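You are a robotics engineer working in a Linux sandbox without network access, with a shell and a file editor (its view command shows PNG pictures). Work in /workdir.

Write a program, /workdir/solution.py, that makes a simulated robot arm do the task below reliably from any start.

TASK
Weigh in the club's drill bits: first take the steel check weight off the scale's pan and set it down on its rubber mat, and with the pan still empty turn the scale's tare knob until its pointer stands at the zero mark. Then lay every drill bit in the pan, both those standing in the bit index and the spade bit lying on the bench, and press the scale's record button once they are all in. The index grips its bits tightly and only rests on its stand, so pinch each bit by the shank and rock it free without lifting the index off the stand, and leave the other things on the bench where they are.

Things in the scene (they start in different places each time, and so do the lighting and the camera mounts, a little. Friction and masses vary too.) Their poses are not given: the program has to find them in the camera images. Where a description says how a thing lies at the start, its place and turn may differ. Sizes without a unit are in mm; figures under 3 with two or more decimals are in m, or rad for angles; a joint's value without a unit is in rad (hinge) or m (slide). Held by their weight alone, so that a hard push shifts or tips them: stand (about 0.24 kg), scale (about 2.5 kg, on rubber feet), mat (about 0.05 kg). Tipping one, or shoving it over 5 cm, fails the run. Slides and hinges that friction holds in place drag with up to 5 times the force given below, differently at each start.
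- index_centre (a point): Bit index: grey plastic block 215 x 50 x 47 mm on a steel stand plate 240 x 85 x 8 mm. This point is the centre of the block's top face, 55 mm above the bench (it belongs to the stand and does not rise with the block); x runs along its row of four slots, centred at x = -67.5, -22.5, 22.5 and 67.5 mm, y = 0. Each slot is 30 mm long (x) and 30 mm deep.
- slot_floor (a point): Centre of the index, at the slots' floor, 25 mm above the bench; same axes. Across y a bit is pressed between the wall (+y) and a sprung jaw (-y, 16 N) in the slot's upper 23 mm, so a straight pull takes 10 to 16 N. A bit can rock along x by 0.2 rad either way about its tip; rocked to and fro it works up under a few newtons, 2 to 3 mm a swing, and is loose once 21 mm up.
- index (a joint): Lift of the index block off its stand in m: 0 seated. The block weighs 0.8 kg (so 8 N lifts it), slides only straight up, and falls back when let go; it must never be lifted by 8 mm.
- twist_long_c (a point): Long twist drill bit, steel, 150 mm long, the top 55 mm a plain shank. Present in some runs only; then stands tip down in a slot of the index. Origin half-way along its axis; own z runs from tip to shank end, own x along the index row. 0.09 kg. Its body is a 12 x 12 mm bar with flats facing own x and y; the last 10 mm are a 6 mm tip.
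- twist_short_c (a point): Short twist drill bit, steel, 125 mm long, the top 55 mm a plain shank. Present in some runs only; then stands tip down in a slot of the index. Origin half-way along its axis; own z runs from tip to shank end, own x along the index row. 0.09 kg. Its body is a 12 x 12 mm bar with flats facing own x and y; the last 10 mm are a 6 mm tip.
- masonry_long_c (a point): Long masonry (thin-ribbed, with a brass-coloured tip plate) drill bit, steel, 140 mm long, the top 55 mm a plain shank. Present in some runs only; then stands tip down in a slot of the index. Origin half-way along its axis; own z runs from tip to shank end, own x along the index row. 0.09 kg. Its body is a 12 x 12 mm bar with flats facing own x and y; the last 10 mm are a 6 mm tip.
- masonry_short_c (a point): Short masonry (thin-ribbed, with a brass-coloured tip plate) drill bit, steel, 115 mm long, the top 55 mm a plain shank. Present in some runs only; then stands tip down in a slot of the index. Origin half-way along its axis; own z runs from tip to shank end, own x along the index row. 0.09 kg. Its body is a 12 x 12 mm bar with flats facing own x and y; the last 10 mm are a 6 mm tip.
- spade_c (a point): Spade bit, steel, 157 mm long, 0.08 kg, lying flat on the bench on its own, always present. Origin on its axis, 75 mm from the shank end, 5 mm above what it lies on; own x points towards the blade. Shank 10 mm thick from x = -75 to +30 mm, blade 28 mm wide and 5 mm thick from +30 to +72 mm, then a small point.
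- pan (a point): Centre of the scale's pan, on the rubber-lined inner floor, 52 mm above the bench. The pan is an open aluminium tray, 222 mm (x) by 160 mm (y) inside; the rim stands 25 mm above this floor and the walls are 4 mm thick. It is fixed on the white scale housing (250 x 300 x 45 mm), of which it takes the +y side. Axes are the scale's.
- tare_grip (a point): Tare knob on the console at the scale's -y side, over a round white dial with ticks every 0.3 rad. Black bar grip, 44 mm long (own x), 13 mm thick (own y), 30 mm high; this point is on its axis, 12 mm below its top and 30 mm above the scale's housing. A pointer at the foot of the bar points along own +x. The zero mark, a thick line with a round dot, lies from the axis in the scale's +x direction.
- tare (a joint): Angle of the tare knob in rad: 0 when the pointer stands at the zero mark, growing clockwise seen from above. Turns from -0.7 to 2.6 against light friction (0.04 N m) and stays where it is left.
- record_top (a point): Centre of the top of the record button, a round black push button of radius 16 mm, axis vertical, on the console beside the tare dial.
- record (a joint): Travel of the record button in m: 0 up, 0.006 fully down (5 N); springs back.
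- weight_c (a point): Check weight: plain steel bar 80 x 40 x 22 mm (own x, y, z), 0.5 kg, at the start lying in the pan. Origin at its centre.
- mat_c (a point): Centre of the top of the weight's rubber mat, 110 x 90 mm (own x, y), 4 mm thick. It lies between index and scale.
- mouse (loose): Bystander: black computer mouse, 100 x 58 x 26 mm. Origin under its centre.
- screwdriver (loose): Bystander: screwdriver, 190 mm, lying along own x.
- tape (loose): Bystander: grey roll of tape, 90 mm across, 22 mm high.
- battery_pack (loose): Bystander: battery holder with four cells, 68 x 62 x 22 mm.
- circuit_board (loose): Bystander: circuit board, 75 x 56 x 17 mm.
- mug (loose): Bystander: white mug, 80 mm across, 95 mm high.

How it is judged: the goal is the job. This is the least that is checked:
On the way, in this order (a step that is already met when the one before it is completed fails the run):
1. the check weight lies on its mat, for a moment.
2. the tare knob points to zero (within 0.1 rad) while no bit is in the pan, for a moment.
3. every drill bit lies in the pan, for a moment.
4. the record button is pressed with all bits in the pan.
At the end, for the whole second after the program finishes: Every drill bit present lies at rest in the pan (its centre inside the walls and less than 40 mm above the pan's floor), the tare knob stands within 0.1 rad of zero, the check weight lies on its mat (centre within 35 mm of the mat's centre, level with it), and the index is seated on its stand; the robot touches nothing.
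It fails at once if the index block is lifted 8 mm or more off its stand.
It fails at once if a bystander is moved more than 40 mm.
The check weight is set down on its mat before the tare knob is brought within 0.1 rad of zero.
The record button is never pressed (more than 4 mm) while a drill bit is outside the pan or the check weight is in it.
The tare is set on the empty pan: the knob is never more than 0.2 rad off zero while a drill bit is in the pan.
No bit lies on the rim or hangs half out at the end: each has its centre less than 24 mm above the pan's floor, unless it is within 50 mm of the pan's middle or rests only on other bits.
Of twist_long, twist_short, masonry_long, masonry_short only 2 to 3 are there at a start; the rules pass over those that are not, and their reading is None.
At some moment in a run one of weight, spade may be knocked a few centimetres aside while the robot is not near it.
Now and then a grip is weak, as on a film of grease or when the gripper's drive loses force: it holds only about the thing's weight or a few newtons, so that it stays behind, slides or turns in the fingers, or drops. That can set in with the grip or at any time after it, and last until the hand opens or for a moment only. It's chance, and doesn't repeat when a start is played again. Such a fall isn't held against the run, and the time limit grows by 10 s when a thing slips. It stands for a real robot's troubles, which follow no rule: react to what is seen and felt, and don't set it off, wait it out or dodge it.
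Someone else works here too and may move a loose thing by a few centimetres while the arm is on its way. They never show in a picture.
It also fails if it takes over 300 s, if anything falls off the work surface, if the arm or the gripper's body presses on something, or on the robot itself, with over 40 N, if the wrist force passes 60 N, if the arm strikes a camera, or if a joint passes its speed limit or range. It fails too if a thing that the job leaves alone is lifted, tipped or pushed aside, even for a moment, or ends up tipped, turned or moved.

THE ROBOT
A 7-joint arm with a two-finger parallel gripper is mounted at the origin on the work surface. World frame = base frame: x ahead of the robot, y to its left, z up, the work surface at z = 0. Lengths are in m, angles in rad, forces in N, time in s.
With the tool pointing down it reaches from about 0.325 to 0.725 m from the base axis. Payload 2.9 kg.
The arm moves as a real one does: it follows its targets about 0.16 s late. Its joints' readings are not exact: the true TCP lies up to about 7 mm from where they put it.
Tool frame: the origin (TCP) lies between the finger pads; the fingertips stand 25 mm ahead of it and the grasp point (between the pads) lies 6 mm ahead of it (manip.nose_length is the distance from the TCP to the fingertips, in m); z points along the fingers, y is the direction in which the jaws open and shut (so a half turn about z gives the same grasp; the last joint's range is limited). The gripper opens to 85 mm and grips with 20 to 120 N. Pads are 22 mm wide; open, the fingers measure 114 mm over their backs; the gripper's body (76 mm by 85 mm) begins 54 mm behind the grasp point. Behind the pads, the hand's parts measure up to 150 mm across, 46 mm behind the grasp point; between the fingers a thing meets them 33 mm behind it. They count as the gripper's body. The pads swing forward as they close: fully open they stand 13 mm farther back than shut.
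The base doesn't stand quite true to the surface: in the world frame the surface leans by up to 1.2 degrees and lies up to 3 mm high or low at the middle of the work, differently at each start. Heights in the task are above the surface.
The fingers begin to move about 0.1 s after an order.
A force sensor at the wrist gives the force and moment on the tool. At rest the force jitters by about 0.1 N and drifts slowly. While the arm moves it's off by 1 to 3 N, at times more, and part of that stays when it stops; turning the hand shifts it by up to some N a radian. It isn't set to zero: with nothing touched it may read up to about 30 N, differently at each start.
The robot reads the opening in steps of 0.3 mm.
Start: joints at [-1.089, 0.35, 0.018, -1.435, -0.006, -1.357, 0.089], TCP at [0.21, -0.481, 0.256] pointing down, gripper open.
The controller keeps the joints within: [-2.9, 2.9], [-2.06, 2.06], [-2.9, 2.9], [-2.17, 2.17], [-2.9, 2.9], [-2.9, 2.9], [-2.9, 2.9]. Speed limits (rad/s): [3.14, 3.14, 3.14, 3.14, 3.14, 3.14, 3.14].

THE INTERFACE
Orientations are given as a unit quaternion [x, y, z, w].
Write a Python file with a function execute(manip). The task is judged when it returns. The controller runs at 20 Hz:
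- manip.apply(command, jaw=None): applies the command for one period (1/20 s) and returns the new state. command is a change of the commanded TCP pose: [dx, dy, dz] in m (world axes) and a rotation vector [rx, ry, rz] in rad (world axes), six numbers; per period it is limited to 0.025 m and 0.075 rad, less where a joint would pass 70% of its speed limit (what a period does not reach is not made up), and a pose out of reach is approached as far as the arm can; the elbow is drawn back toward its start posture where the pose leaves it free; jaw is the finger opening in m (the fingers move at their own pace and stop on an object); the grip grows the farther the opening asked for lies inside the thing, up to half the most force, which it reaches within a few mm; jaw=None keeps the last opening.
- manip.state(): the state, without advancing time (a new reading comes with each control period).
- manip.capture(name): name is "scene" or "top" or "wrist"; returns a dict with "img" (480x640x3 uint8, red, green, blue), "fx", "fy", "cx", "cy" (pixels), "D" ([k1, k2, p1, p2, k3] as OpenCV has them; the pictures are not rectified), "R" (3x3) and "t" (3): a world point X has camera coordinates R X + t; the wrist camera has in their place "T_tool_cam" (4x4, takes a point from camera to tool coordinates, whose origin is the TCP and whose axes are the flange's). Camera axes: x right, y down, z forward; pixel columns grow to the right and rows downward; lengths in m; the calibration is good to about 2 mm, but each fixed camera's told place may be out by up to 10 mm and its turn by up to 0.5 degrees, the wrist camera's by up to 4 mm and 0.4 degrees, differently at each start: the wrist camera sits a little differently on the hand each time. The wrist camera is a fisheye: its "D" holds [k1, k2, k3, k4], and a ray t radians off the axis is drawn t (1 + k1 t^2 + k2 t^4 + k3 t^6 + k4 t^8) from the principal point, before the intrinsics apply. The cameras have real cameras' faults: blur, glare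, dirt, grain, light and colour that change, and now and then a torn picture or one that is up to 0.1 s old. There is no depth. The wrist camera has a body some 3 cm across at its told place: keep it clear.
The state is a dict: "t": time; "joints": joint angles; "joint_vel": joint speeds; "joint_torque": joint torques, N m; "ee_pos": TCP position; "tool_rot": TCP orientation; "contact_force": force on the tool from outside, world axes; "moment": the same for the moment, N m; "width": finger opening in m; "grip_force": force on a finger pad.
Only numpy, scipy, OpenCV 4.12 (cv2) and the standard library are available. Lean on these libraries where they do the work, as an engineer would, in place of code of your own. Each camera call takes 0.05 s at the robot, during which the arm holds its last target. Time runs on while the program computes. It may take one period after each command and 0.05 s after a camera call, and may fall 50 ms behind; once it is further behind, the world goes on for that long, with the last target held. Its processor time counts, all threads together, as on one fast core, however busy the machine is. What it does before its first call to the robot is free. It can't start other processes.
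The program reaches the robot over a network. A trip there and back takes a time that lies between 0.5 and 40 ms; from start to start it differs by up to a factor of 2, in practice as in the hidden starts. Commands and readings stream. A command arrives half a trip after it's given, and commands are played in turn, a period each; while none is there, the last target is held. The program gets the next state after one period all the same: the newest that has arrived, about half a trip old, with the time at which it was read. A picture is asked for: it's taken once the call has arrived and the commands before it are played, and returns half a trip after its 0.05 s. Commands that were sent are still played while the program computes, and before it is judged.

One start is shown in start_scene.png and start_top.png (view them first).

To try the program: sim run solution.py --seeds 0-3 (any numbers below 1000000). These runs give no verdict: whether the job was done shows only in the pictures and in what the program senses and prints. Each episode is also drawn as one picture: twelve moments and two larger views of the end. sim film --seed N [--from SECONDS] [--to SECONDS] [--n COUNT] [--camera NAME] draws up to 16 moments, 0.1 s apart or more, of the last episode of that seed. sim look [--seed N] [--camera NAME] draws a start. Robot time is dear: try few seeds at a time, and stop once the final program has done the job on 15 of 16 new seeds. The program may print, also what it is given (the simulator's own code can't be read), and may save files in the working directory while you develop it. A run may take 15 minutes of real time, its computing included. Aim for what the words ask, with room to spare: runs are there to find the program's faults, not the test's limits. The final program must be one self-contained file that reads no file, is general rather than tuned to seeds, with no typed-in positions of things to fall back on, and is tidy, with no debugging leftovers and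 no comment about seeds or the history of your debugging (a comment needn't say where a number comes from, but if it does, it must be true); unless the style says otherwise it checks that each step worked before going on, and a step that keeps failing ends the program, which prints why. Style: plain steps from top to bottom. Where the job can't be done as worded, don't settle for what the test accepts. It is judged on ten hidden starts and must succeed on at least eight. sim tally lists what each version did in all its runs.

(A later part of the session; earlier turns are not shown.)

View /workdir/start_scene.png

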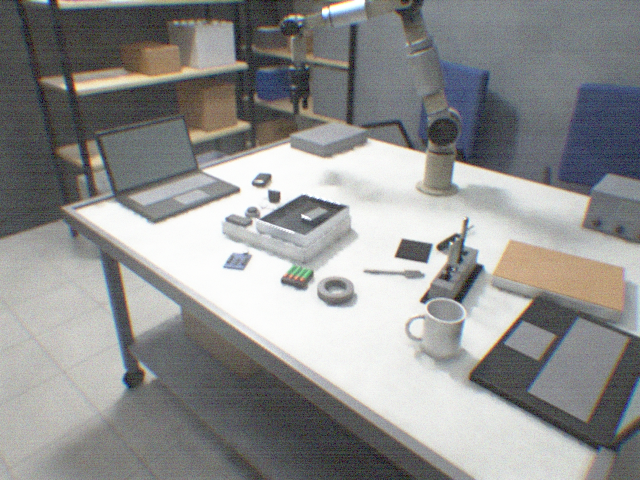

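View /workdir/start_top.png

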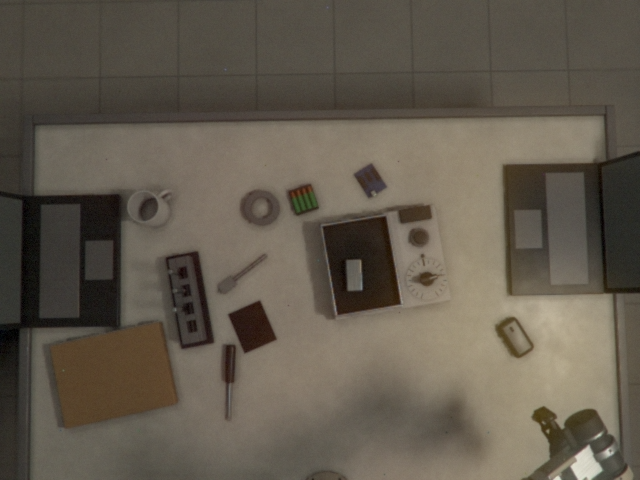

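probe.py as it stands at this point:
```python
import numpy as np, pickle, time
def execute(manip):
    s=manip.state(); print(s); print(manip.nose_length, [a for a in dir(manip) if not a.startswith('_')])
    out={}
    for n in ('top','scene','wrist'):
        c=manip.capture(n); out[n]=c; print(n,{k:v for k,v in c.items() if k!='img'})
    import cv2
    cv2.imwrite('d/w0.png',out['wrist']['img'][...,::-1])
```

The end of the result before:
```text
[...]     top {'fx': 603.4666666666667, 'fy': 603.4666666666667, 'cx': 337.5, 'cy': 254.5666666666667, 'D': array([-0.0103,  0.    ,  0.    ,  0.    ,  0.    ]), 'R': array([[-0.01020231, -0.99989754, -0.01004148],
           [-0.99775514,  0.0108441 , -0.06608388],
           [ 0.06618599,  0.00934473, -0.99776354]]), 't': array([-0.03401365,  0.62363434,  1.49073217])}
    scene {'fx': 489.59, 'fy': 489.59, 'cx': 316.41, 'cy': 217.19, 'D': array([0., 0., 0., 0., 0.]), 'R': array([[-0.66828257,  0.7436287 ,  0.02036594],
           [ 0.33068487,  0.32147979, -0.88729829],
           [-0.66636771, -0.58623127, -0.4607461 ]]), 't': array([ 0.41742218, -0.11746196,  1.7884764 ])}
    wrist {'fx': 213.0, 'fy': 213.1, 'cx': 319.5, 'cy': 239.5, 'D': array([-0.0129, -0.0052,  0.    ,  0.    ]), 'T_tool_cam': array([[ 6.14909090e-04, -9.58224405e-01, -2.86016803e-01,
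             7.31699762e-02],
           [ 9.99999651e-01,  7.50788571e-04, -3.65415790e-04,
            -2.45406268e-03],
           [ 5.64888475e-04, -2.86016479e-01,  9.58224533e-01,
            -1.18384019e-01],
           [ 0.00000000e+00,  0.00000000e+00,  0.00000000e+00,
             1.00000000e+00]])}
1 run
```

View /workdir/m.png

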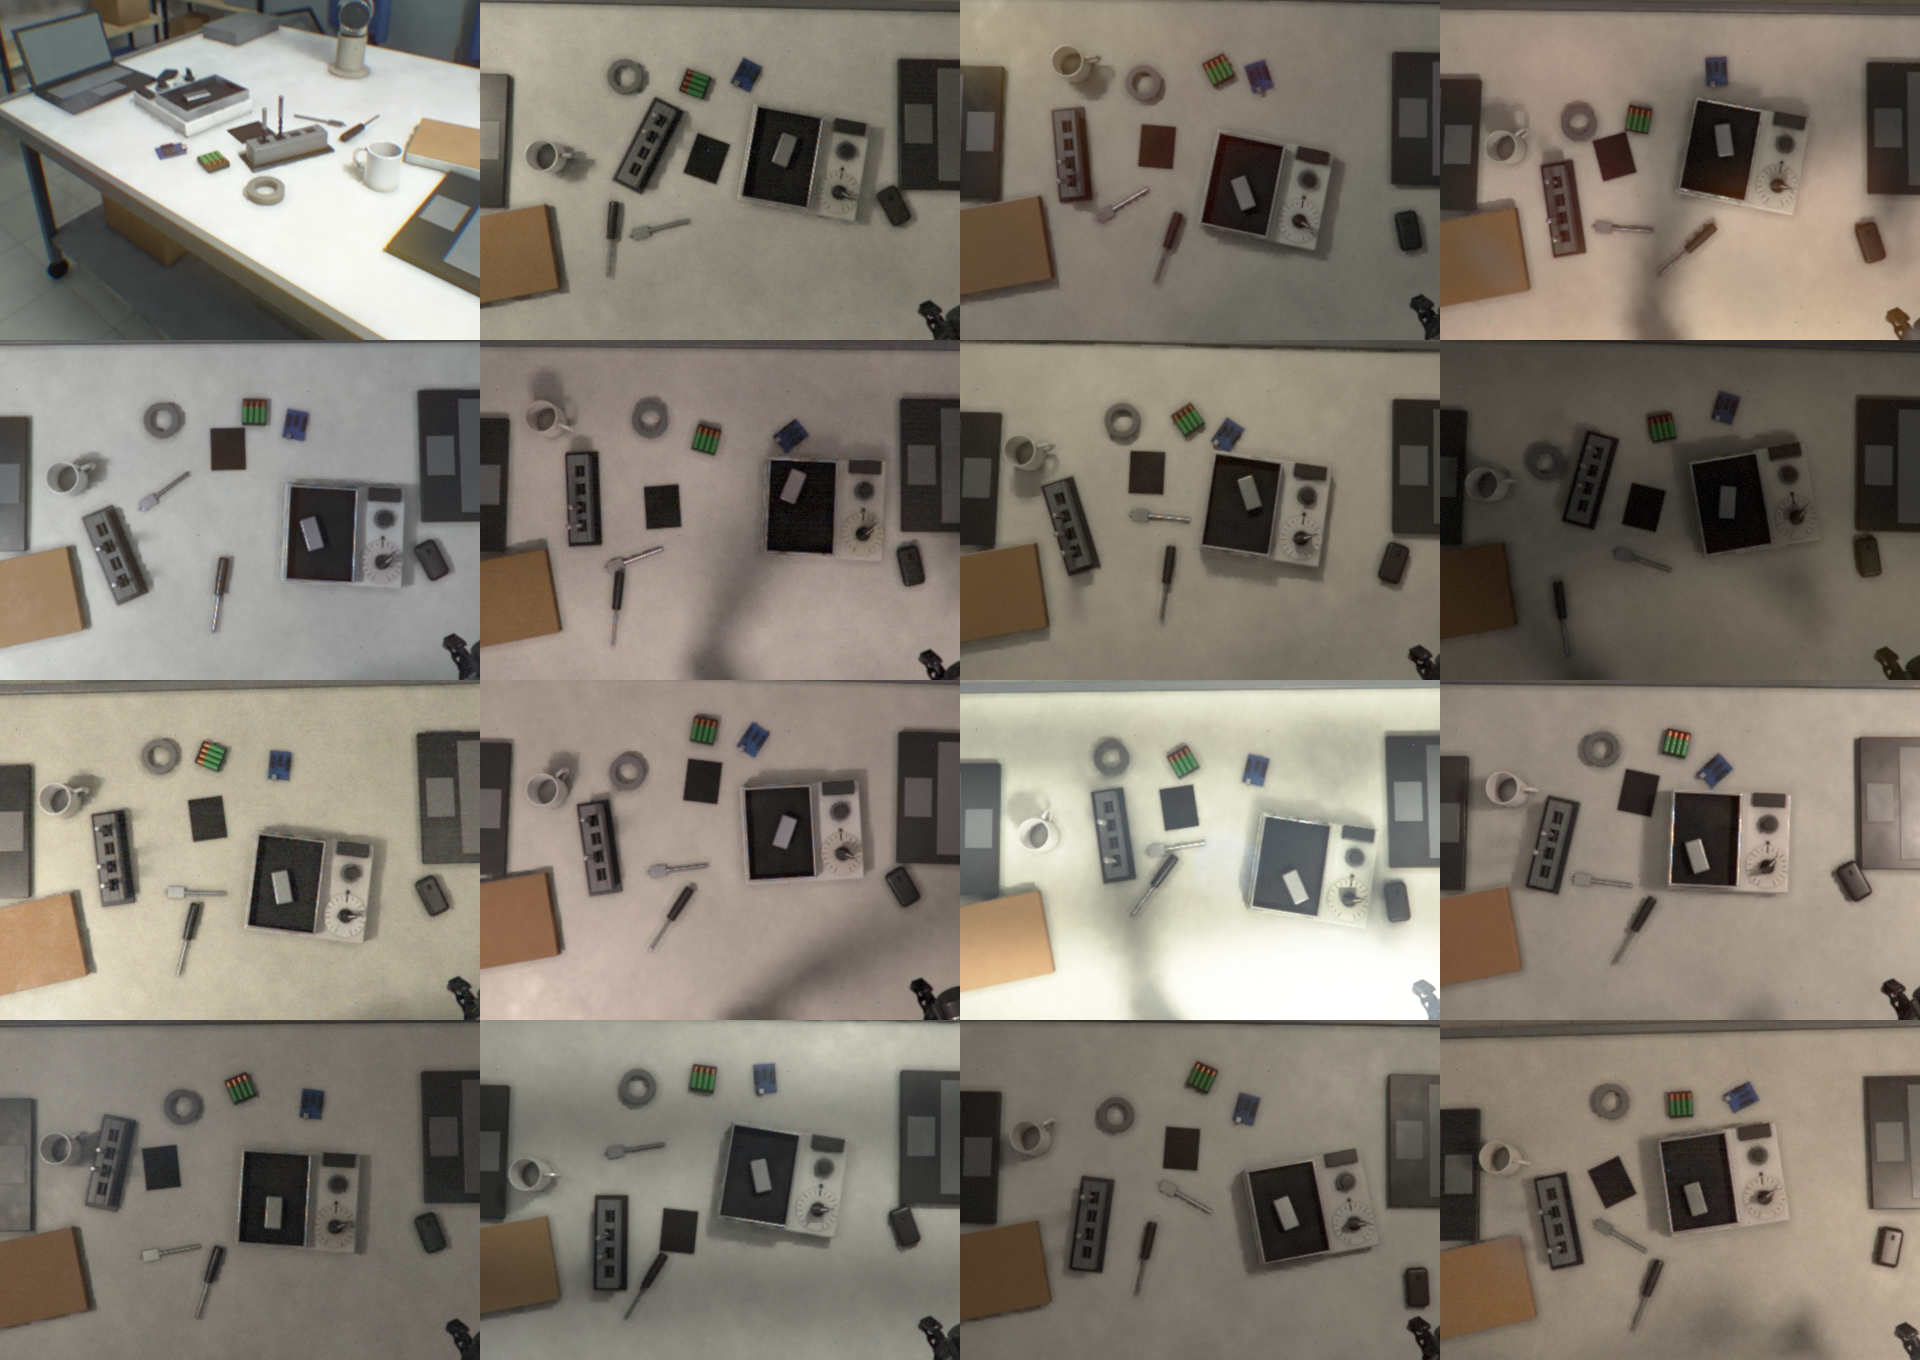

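```bash
cd /workdir; cat > probe.py <<'E'
import numpy as np, pickle, time, cv2, os
from scipy.spatial.transform import Rotation as Rot
def down(yaw): return Rot.from_euler('z',yaw)*Rot.from_euler('x',np.pi)
def execute(m):
    s=m.state(); cur=[s['ee_pos'].copy(),Rot.from_quat(s['tool_rot'])]
    out=[]
    def go(p,R,jaw=None,v=0.25):
        p=np.array(p); d=p-cur[0]; r=(R*cur[1].inv()).as_rotvec()
        n=int(max(np.linalg.norm(d)/v,np.linalg.norm(r)/0.8,0.3)*1.5*20)
        u=np.linspace(0,1,n+1); u=3*u**2-2*u**3
        for k in np.diff(u): m.apply(np.r_[d*k,r*k],jaw)
        cur[:]=[p,R]
        e=[]
        for i in range(14):
            s=m.apply(np.zeros(6),jaw); e.append(round(1e3*np.linalg.norm(s['ee_pos']-p),1))
        print(p,e,(s['ee_pos']-p).round(4),(Rot.from_quat(s['tool_rot'])*R.inv()).as_rotvec().round(4),s['joints'].round(2),s['contact_force'].round(1),s['width'])
    def cap(n):
        c=m.capture(n); c['state']=m.state(); c['name']=n; out.append(c)
    cap('top');cap('scene');cap('wrist')
    go([0.45,-0.15,0.24],down(0));cap('wrist')
    go([0.47,-0.15,0.15],down(0));cap('wrist')
    go([0.47,-0.15,0.15],down(0),0.0);cap('wrist')
    go([0.47,-0.2,0.15],down(-1.57),0.04);cap('wrist')
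    go([0.47,-0.15,0.24],down(0),0.085)
    go([0.47,0.08,0.24],down(0));cap('wrist')
    go([0.47,0.27,0.24],down(0));cap('wrist')
    go([0.47,0.2,0.24],down(-1.57));cap('wrist')
    go([0.47,0.2,0.24],down(0)*Rot.from_euler('y',0.6));cap('wrist');cap('scene')
    go([0.47,0.2,0.24],down(0)*Rot.from_euler('y',-0.6));cap('wrist');cap('scene')
    k=len([f for f in os.listdir('d') if f.startswith('p')])
    pickle.dump(out,open(f'd/p{k}.pkl','wb'))
E
sim run probe.py --seeds 0
python3 -c "
import cv2,numpy as np,pickle
o=pickle.load(open('d/p0.pkl','rb'))
ims=[c['img'][...,::-1] for c in o if c['name']=='wrist'][:9]
cv2.imwrite('m.png',np.vstack([np.hstack(ims[i*3:i*3+3]) for i in range(3)]))"
```

View /workdir/m.png

```text
seed 0: ran (29.02 s)
  peaks (forces smoothed over 0.04 s; joint_speed as a share of its limit): {'wrist_N': 2.11, 'joint_speed': 0.3}
  printed:
    [ 0.45 -0.15  0.24] [np.float64(10.1), np.float64(8.8), np.float64(8.4), np.float64(8.3), np.float64(8.4), np.float64(8.6), np.float64(8.8), np.float64(9.0), np.float64(8.9), np.float64(8.7), np.float64(8.6), np.float64(8.5), np.float64(8.4), np.float64(8.3)] [-0.0041 -0.0045  0.0057] [-0.007  -0.0123 -0.0054] [-0.41  0.2   0.2  -1.66 -0.05 -1.27 -0.19] [-3.9  1.7 -6.8] 0.08526
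    [ 0.47 -0.15  0.15] [np.float64(20.7), np.float64(15.2), np.float64(12.0), np.float64(10.2), np.float64(9.3), np.float64(8.9), np.float64(8.8), np.float64(8.7), np.float64(8.8), np.float64(8.8), np.float64(8.9), np.float64(8.9), np.float64(8.7), np.float64(8.6)] [-0.0052 -0.0044  0.0053] [-0.0071 -0.0094 -0.0048] [-0.32  0.33  0.11 -1.74 -0.05 -1.06 -0.18] [-3.8  1.8 -7. ] 0.08526
    [ 0.47 -0.15  0.15] [np.float64(8.2), np.float64(8.2), np.float64(8.2), np.float64(8.2), np.float64(8.2), np.float64(8.2), np.float64(8.2), np.float64(8.2), np.float64(8.2), np.float64(8.2), np.float64(8.2), np.float64(8.2), np.float64(8.2), np.float64(8.2)] [-0.0042 -0.0041  0.0057] [-0.0057 -0.0118 -0.0058] [-0.28  0.34  0.06 -1.73 -0.03 -1.06 -0.2 ] [-4.1  1.9 -6.8] 0.0
    [ 0.47 -0.2   0.15] [np.float64(8.1), np.float64(8.3), np.float64(8.0), np.float64(7.5), np.float64(7.3), np.float64(7.2), np.float64(7.2), np.float64(7.1), np.float64(7.0), np.float64(7.1), np.float64(7.4), np.float64(7.5), np.float64(7.7), np.float64(7.8)] [-0.0034 -0.0044  0.0055] [-0.0116  0.005  -0.0063] [-0.2   0.43 -0.15 -1.61  0.06 -1.1   1.21] [ 4.4  3.2 -6.7] 0.04002
    [ 0.47 -0.15  0.24] [np.float64(8.4), np.float64(8.0), np.float64(8.2), np.float64(8.6), np.float64(8.8), np.float64(8.8), np.float64(8.9), np.float64(9.0), np.float64(9.1), np.float64(9.2), np.float64(9.3), np.float64(9.4), np.float64(9.5), np.float64(9.6)] [-0.0044 -0.0041  0.0075] [-0.007  -0.0148 -0.005 ] [-0.29  0.25  0.08 -1.58 -0.02 -1.29 -0.2 ] [-3.9  1.8 -6.5] 0.08497
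    [0.47 0.08 0.24] [np.float64(11.8), np.float64(9.9), np.float64(8.6), np.float64(8.1), np.float64(7.9), np.float64(8.0), np.float64(8.1), np.float64(8.2), np.float64(8.3), np.float64(8.4), np.float64(8.5), np.float64(8.6), np.float64(8.6), np.float64(8.7)] [-0.004  -0.0051  0.0059] [-0.0089 -0.0124 -0.0056] [ 0.16  0.21  0.12 -1.65 -0.04 -1.28  0.29] [-4.2  2.  -6.7] 0.08497
    [0.47 0.27 0.24] [np.float64(13.0), np.float64(10.5), np.float64(9.1), np.float64(8.5), np.float64(8.3), np.float64(8.2), np.float64(8.3), np.float64(8.3), np.float64(8.4), np.float64(8.5), np.float64(8.5), np.float64(8.5), np.float64(8.4), np.float64(8.4)] [-0.004  -0.0045  0.0058] [-0.007  -0.0125 -0.006 ] [ 0.49  0.35  0.16 -1.46 -0.07 -1.33  0.66] [-3.9  1.5 -6.7] 0.08497
    [0.47 0.2  0.24] [np.float64(7.0), np.float64(7.7), np.float64(8.2), np.float64(8.4), np.float64(8.3), np.float64(8.2), np.float64(8.1), np.float64(8.1), np.float64(8.2), np.float64(8.2), np.float64(8.2), np.float64(8.2), np.float64(8.2), np.float64(8.2)] [-0.0044 -0.004   0.0057] [-0.0108  0.006  -0.0063] [ 0.57  0.34 -0.1  -1.49  0.03 -1.33  2.04] [ 4.6  3.2 -7. ] 0.08497
    [0.47 0.2  0.24] [np.float64(8.3), np.float64(8.3), np.float64(8.3), np.float64(8.3), np.float64(8.3), np.float64(8.3), np.float64(8.3), np.float64(8.4), np.float64(8.4), np.float64(8.5), np.float64(8.5), np.float64(8.6), np.float64(8.6), np.float64(8.7)] [-0.0046 -0.0044  0.0059] [-0.0016 -0.0119 -0.0075] [ 0.79  0.04 -0.12 -2.07 -0.64 -0.64  1.13] [-2.6  1.8 -9.7] 0.08497
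    [0.47 0.2  0.24] [np.float64(7.3), np.float64(7.5), np.float64(7.6), np.float64(7.8), np.float64(7.9), np.float64(8.0), np.float64(8.0), np.float64(8.0), np.float64(8.0), np.float64(7.9), np.float64(7.8), np.float64(7.8), np.float64(7.7), np.float64(7.7)] [-0.004  -0.0034  0.0056] [-0.0056 -0.0115 -0.0021] [ 0.29  0.68  0.16 -1.04  0.15 -1.97  0.46] [-3.5  1.9 -3.7] 0.08497
seed 0 drawn, picture: /workdir/pics/film_2_0.png
1 run
```

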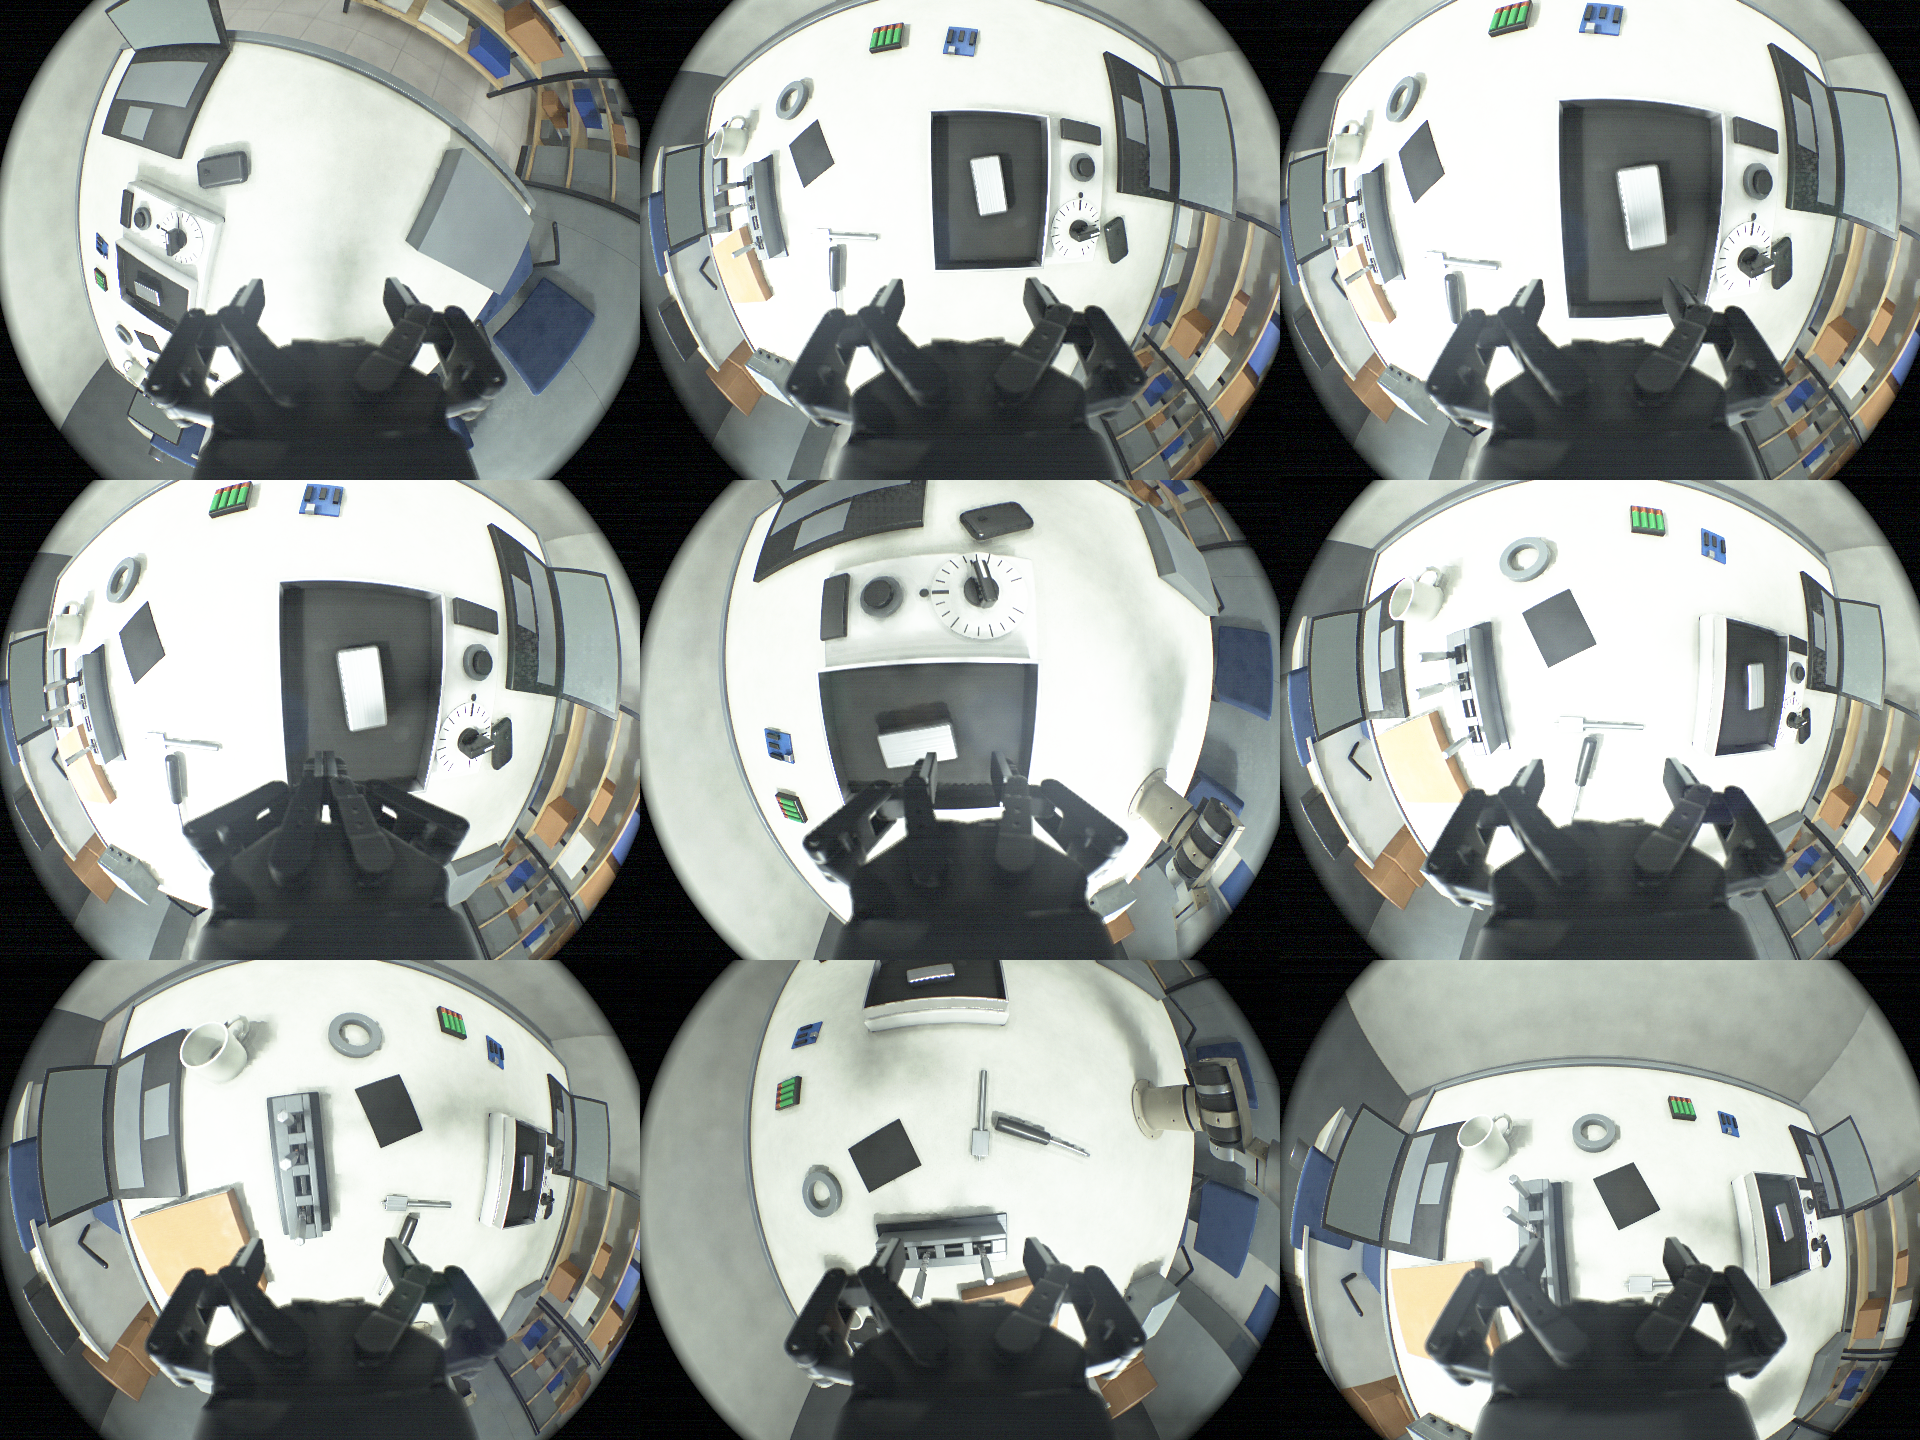

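```bash
cd /workdir; python3 -c "
import cv2,numpy as np,pickle
o=pickle.load(open('d/p0.pkl','rb'))
ims=[c['img'][...,::-1] for c in o if c['name']=='wrist']
def z(i,x,y,w=213,h=160): return cv2.resize(ims[i][y:y+h,x:x+w],(852,640),interpolation=cv2.INTER_CUBIC)
cv2.imwrite('m.png',np.vstack([np.hstack([z(4,170,50),z(6,220,125)]),np.hstack([z(5,130,130),z(3,220,220)])]))"
```

View /workdir/m.png

View /workdir/pics/film_2_0.png

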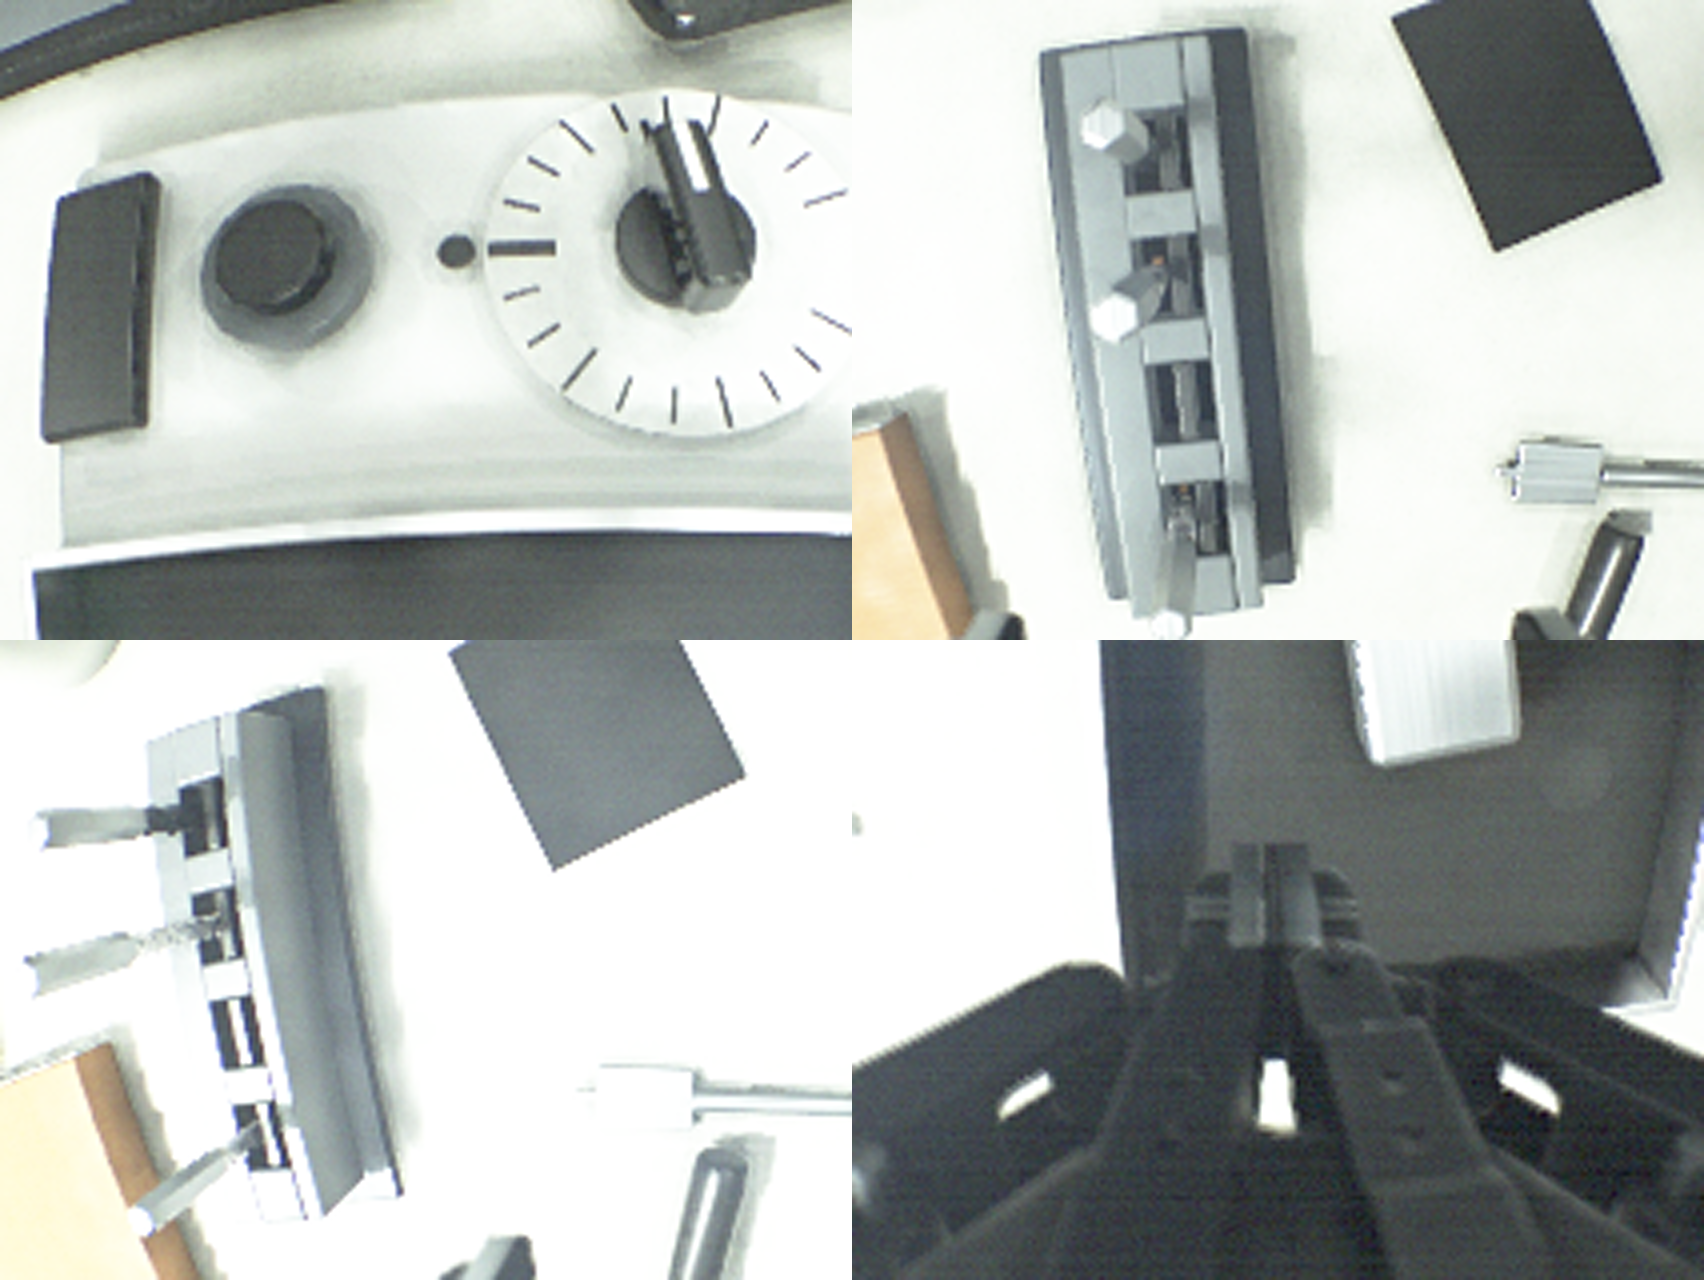

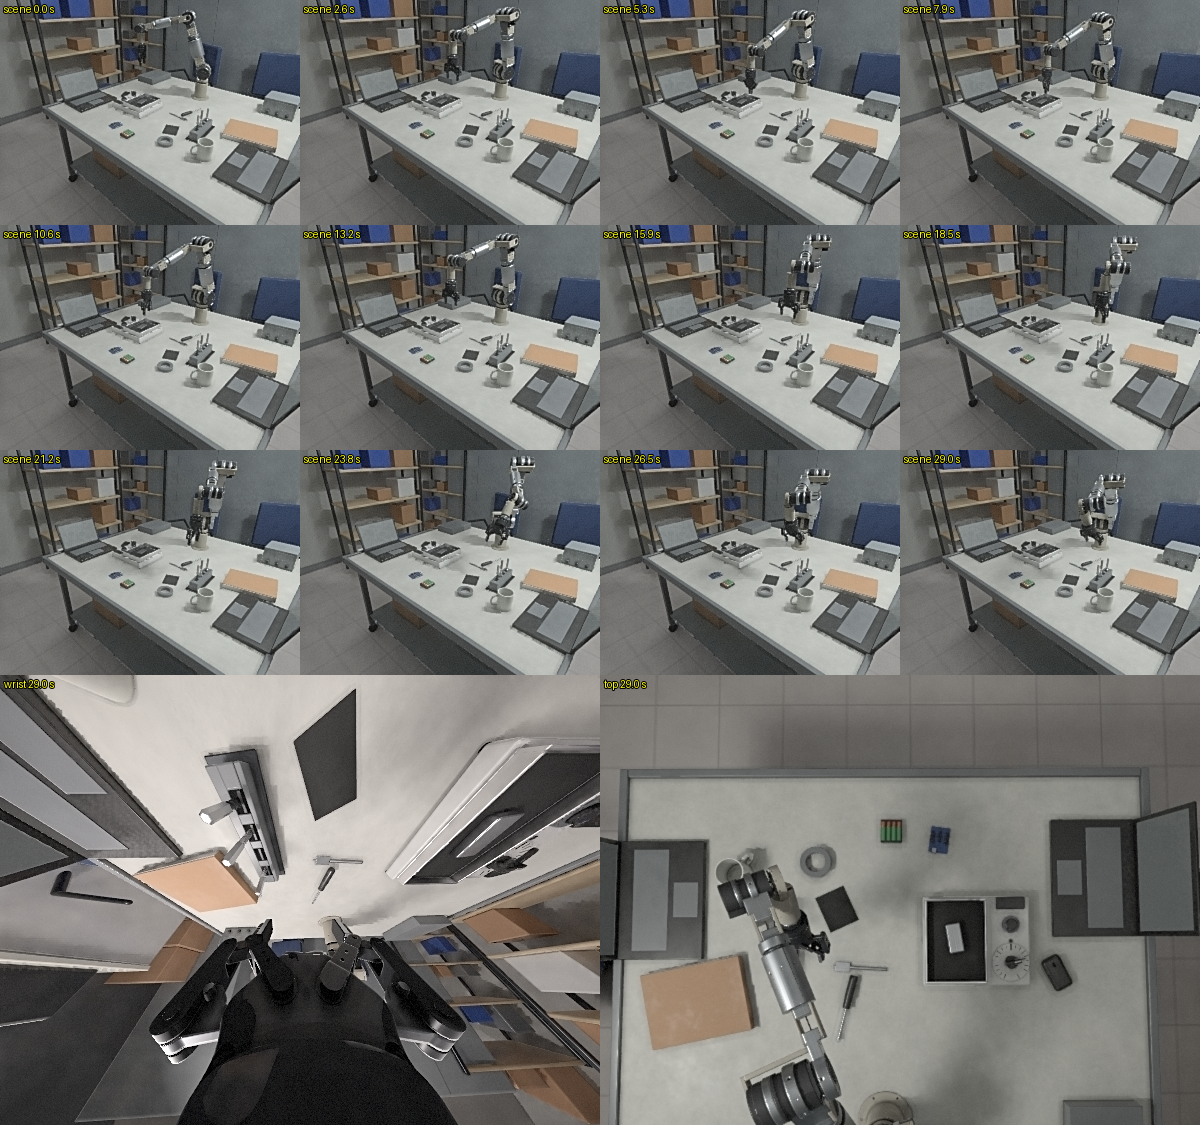

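```bash
cd /workdir; cat > v0.py <<'E'
import cv2,numpy as np,pickle
from scipy.spatial.transform import Rotation as Rot
def proj(c,X):
    if 'R' in c: P=X@c['R'].T+c['t']; q=P[...,:2]/P[...,2:]; q=q*(1+c['D'][0]*(q**2).sum(-1,keepdims=True))
    else:
        s=c['state'];T=np.eye(4);T[:3,:3]=Rot.from_quat(s['tool_rot']).as_matrix();T[:3,3]=s['ee_pos'];T=T@c['T_tool_cam']
        P=(X-T[:3,3])@T[:3,:3]; r=np.hypot(P[...,0],P[...,1]);t=np.arctan2(r,P[...,2]);q=P[...,:2]*(t*(1+c['D'][0]*t*t+c['D'][1]*t**4)/r)[...,None]
    return q*[c['fx'],c['fy']]+[c['cx'],c['cy']]
def ortho(c,x,y,z,h,res):
    g=np.arange(-h,h,res);X=np.stack(np.broadcast_arrays(x-g[:,None],y-g[None],z),-1);u=proj(c,X).astype('f4')
    return cv2.remap(c['img'][...,::-1].copy(),u,None,cv2.INTER_CUBIC)
if __name__=='__main__':
    o=pickle.load(open('d/p0.pkl','rb'));w=[c for c in o if c['name']=='wrist']
    cv2.imwrite('m.png',np.vstack([np.hstack([ortho(w[4],.5,-.2,.045,.2,.0005),ortho(w[2],.5,-.2,.077,.2,.0005)]),np.hstack([ortho(w[6],.5,.2,.055,.2,.0005),ortho(w[7],.5,.2,.005,.2,.0005)])]))
E
python3 v0.py
```

View /workdir/m.png

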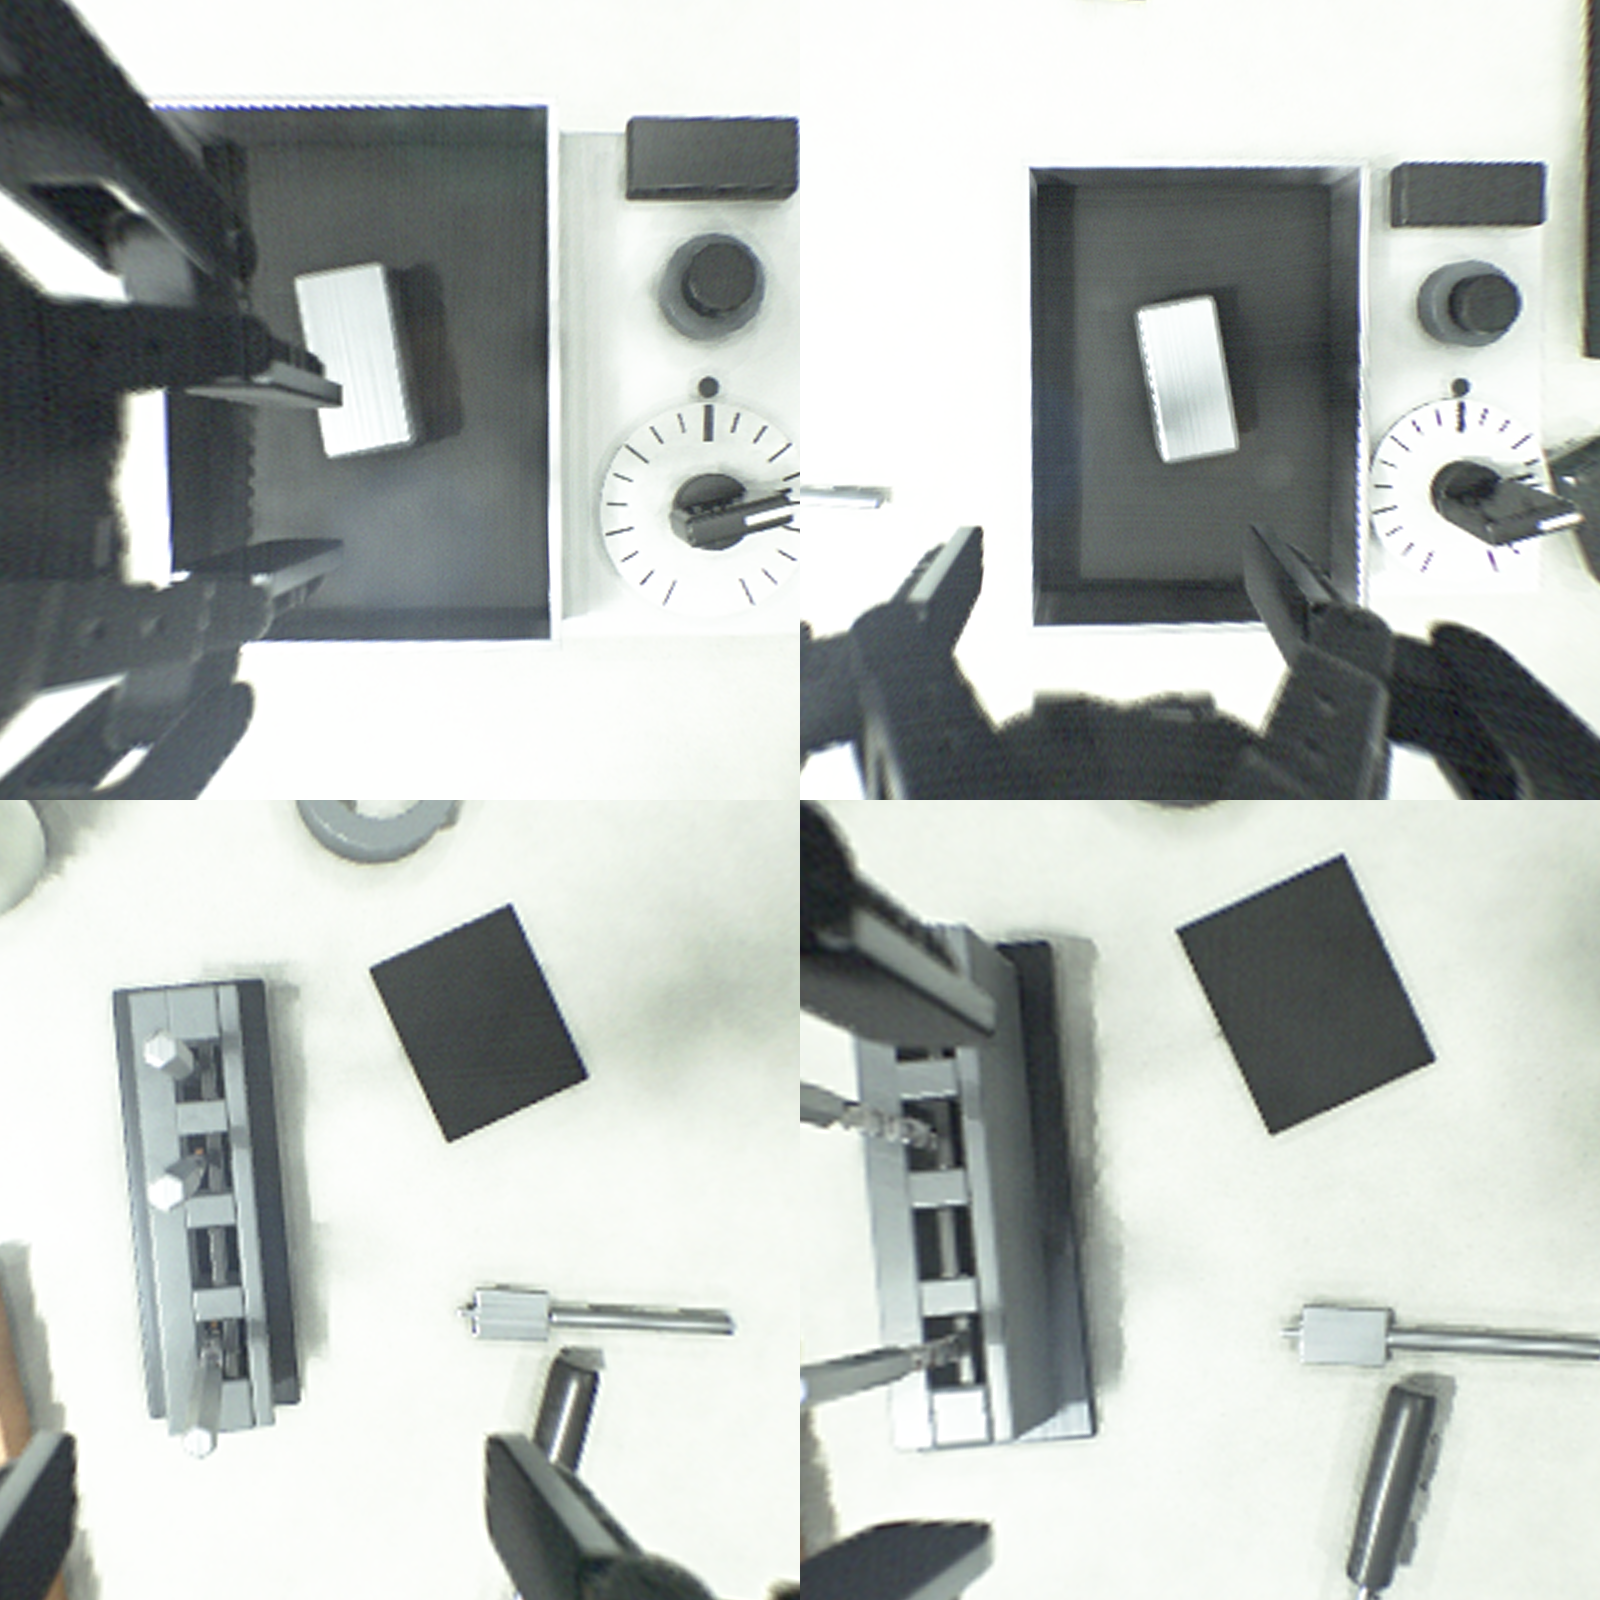

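```bash
cd /workdir; ls pics | head -50; cat > base.py <<'E'
import cv2
import numpy as np
from scipy.optimize import least_squares
from scipy.spatial.transform import Rotation as Rot

cv2.setNumThreads(1)
DT = 0.05
UP = np.array([0.0, 0.0, 1.0])

def wrap(a, period=2*np.pi):
    return (a + period / 2) % period - period / 2

class Pose:
    def __init__(self, p, yaw):
        self.p, self.yaw = np.array(p, float), float(yaw)
        self.R = Rot.from_euler("z", yaw).as_matrix()
    def at(self, x, y=0.0, z=0.0):
        return self.p + self.R @ [x, y, z]
    def __repr__(self): return f"({self.p[0]:.4f} {self.p[1]:.4f} {self.p[2]:.4f} | {self.yaw:.3f})"

class View:
    def __init__(self, shot, state=None, mount=np.zeros(6)):
        self.shot=shot; self.state=state
        self.f = np.array([shot["fx"], shot["fy"]]); self.c = np.array([shot["cx"], shot["cy"]]); self.D = shot["D"]
        self.img = shot["img"]
        self.grey = np.log(cv2.cvtColor(self.img, cv2.COLOR_RGB2GRAY).astype(np.float32) + 20)
        self.fisheye = "T_tool_cam" in shot
        if self.fisheye:
            self.remount(mount)
        else:
            self.R = shot["R"].T; self.p = -self.R @ shot["t"]
    def remount(self, mount):
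        T = self.shot["T_tool_cam"]; tool = Rot.from_quat(self.state["tool_rot"]).as_matrix()
        self.R = tool @ Rot.from_rotvec(mount[3:]).as_matrix() @ T[:3, :3]
        self.p = self.state["ee_pos"] + tool @ (T[:3, 3] + mount[:3])
    def project(self, X):
        P = (X - self.p) @ self.R
        r = np.hypot(P[..., 0], P[..., 1]) + 1e-9
        if self.fisheye:
            t = np.arctan2(r, P[..., 2]); k = t * np.polyval([*self.D[::-1], 1], t * t) / r
        else:
            k = np.polyval([self.D[4], self.D[1], self.D[0], 1], (r / P[..., 2]) ** 2) / P[..., 2]
        return P[..., :2] * k[..., None] * self.f + self.c
    def sample(self, X, img=None):
        return cv2.remap(self.grey if img is None else img, self.project(X).astype(np.float32), None, cv2.INTER_LINEAR, borderMode=cv2.BORDER_REPLICATE)

def grid(centre, half, res, yaw=0.):
    n = round(half / res); g = np.arange(-n, n + 1) * res
    c,s=np.cos(yaw),np.sin(yaw)
    return centre + g[None, :, None] * [c, s, 0] + g[:, None, None] * [-s, c, 0]

def paint(half, res, *parts):
    x, y = np.meshgrid(*[np.arange(-round(h / res), round(h / res) + 1) * res for h in half])
    img = np.ones(x.shape, np.float32)
    for shade, cx, cy, *size in parts:
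        d = np.hypot(x - cx, y - cy) - size[0] if len(size) == 1 else np.maximum(abs(x - cx) - size[0] / 2, abs(y - cy) - size[1] / 2)
        img += (shade - img) * np.clip(0.5 - d / res, 0, 1).astype(np.float32)
    return img

def scan(view, centre, half, res, yaws, score):
    flat = view.sample(grid(centre, half, res)); n = len(flat) // 2
    best=[]
    for yaw in yaws:
        turned = cv2.warpAffine(flat, cv2.getRotationMatrix2D((n, n), np.degrees(yaw), 1), flat.shape, borderMode=cv2.BORDER_REPLICATE)
        s = score(turned)
        _, top, _, (u, v) = cv2.minMaxLoc(s)
        best.append((top, Pose(Pose(centre, yaw).at((u - s.shape[1] // 2) * res, (v - s.shape[0] // 2) * res), yaw)))
    return max(best, key=lambda b: b[0])

def like(t): return lambda im: cv2.matchTemplate(im, t, cv2.TM_CCOEFF_NORMED)

def coarse(top):
    r=0.004
    yaws=np.arange(-0.8,0.81,0.05)
    T=paint((0.135,0.21),r,(0,0,0,.222,.16),(0.1,.107,-.155,.034,.075),(0.1,.055,-.155,.022),(0.2,-.055,-.155,.018))
    s1,pan=scan(top,np.array([.52,0,.07]),.55,r,yaws,like(T))
    T=paint((0.135,0.06),r,(0,0,0,.24,.085),(0.4,0,0,.215,.05),*[(0,x,0,.03,.022) for x in (-.0675,-.0225,.0225,.0675)])
    s2,idx=scan(top,np.array([.52,0.1,.03]),.45,r,yaws,like(T))
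    T=paint((0.07,0.06),r,(0,0,0,.11,.09))
    c=(pan.p+idx.p)/2;c[2]=.004
    s3,mat=scan(top,c,.3,r,np.arange(-np.pi/2,np.pi/2,.08),like(T))
    return (s1,pan),(s2,idx),(s3,mat)
E
cat > t1.py <<'E'
from base import *
import pickle,time,glob
o=pickle.load(open('d/p0.pkl','rb'));c=o[0]
for f in sorted(glob.glob('pics/top_*'))+['pics/look_1.png','start_top.png']:
    if f.endswith('_2.png'): continue
    c['img']=cv2.imread(f)[...,::-1].copy();t=time.time()
    print(f,[(round(s,2),p) for s,p in coarse(View(c))],round(time.time()-t,2))
E
python3 t1.py
```

```text
film_2_0.png
look_1.png
look_10.png
look_11.png
look_12.png
look_13.png
look_14.png
look_15.png
look_16.png
look_17.png
look_18.png
look_2.png
look_3.png
look_4.png
look_5.png
look_6.png
look_7.png
look_8.png
look_9.png
top_10.png
top_11.png
top_12.png
top_13.png
top_14.png
top_15.png
top_16.png
top_17.png
top_2.png
top_3.png
top_4.png
top_5.png
top_6.png
top_7.png
top_8.png
top_9.png
pics/top_10.png [(0.84, (0.4759 -0.1309 0.0700 | -0.150)), (0.67, (0.5446 0.2954 0.0300 | 0.100)), (0.97, (0.6414 0.0604 0.0040 | 0.109))] 0.11
pics/top_11.png [(0.82, (0.5963 -0.1644 0.0700 | 0.050)), (0.76, (0.5694 0.2814 0.0300 | 0.150)), (0.97, (0.7355 0.0223 0.0040 | -0.131))] 0.11
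pics/top_12.png [(0.88, (0.5210 -0.2369 0.0700 | -0.200)), (0.88, (0.5984 0.1968 0.0300 | 0.150)), (0.97, (0.6706 0.0324 0.0040 | 0.109))] 0.11
pics/top_13.png [(0.72, (0.5799 -0.0831 0.0700 | -0.050)), (0.82, (0.5782 0.2957 0.0300 | -0.250)), (0.95, (0.7090 0.0826 0.0040 | -0.211))] 0.1
pics/top_14.png [(0.89, (0.5379 -0.1023 0.0700 | -0.100)), (0.64, (0.6304 0.3021 0.0300 | -0.200)), (0.97, (0.6196 0.1802 0.0040 | 0.109))] 0.1
pics/top_15.png [(0.85, (0.5942 -0.1171 0.0700 | -0.200)), (0.84, (0.4320 0.2520 0.0300 | 0.000)), (0.92, (0.4592 0.0867 0.0040 | -0.131))] 0.11
pics/top_16.png [(0.84, (0.5027 -0.2332 0.0700 | 0.150)), (0.88, (0.4782 0.2519 0.0300 | -0.150)), (0.97, (0.6662 0.0266 0.0040 | -0.131))] 0.11
pics/top_17.png [(0.8, (0.5789 -0.0664 0.0700 | 0.100)), (0.83, (0.4874 0.2811 0.0300 | 0.200)), (0.97, (0.5830 0.1522 0.0040 | 0.429))] 0.11
pics/top_3.png [(0.77, (0.5870 -0.1728 0.0700 | -0.200)), (0.78, (0.6241 0.1571 0.0300 | -0.500)), (0.96, (0.5927 0.0143 0.0040 | -0.371))] 0.11
pics/top_4.png [(0.84, (0.5252 -0.1252 0.0700 | -0.250)), (0.76, (0.6007 0.2970 0.0300 | 0.100)), (0.97, (0.6231 0.0869 0.0040 | -0.051))] 0.11
pics/top_5.png [(0.88, (0.6060 -0.1195 0.0700 | -0.200)), (0.88, (0.4700 0.2704 0.0300 | 0.150)), (0.94, (0.5974 0.1458 0.0040 | 0.269))] 0.1
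pics/top_6.png [(0.89, (0.4972 -0.2151 0.0700 | -0.050)), (0.72, (0.4532 0.2889 0.0300 | 0.400)), (0.87, (0.7127 0.0090 0.0040 | 0.189))] 0.1
pics/top_7.png [(0.91, (0.5651 -0.2185 0.0700 | -0.050)), (0.86, (0.5931 0.3199 0.0300 | 0.050)), (0.97, (0.5708 0.1262 0.0040 | 0.109))] 0.1
pics/top_8.png [(0.88, (0.5730 -0.1209 0.0700 | -0.200)), (0.87, (0.5244 0.3023 0.0300 | 0.300)), (0.98, (0.6580 0.1132 0.0040 | -0.051))] 0.1
pics/top_9.png [(0.81, (0.5744 -0.1455 0.0700 | 0.150)), (0.83, (0.6369 0.2022 0.0300 | -0.250)), (0.97, (0.5688 0.0728 0.0040 | -0.291))] 0.1
pics/look_1.png [(0.83, (0.5255 -0.1051 0.0700 | -0.100)), (0.81, (0.5172 0.2749 0.0300 | 0.200)), (0.93, (0.5671 0.0951 0.0040 | -0.131))] 0.1
start_top.png [(0.87, (0.5949 -0.0939 0.0700 | 0.150)), (0.83, (0.5139 0.3314 0.0300 | 0.200)), (0.96, (0.4437 0.1781 0.0040 | 0.429))] 0.1
```

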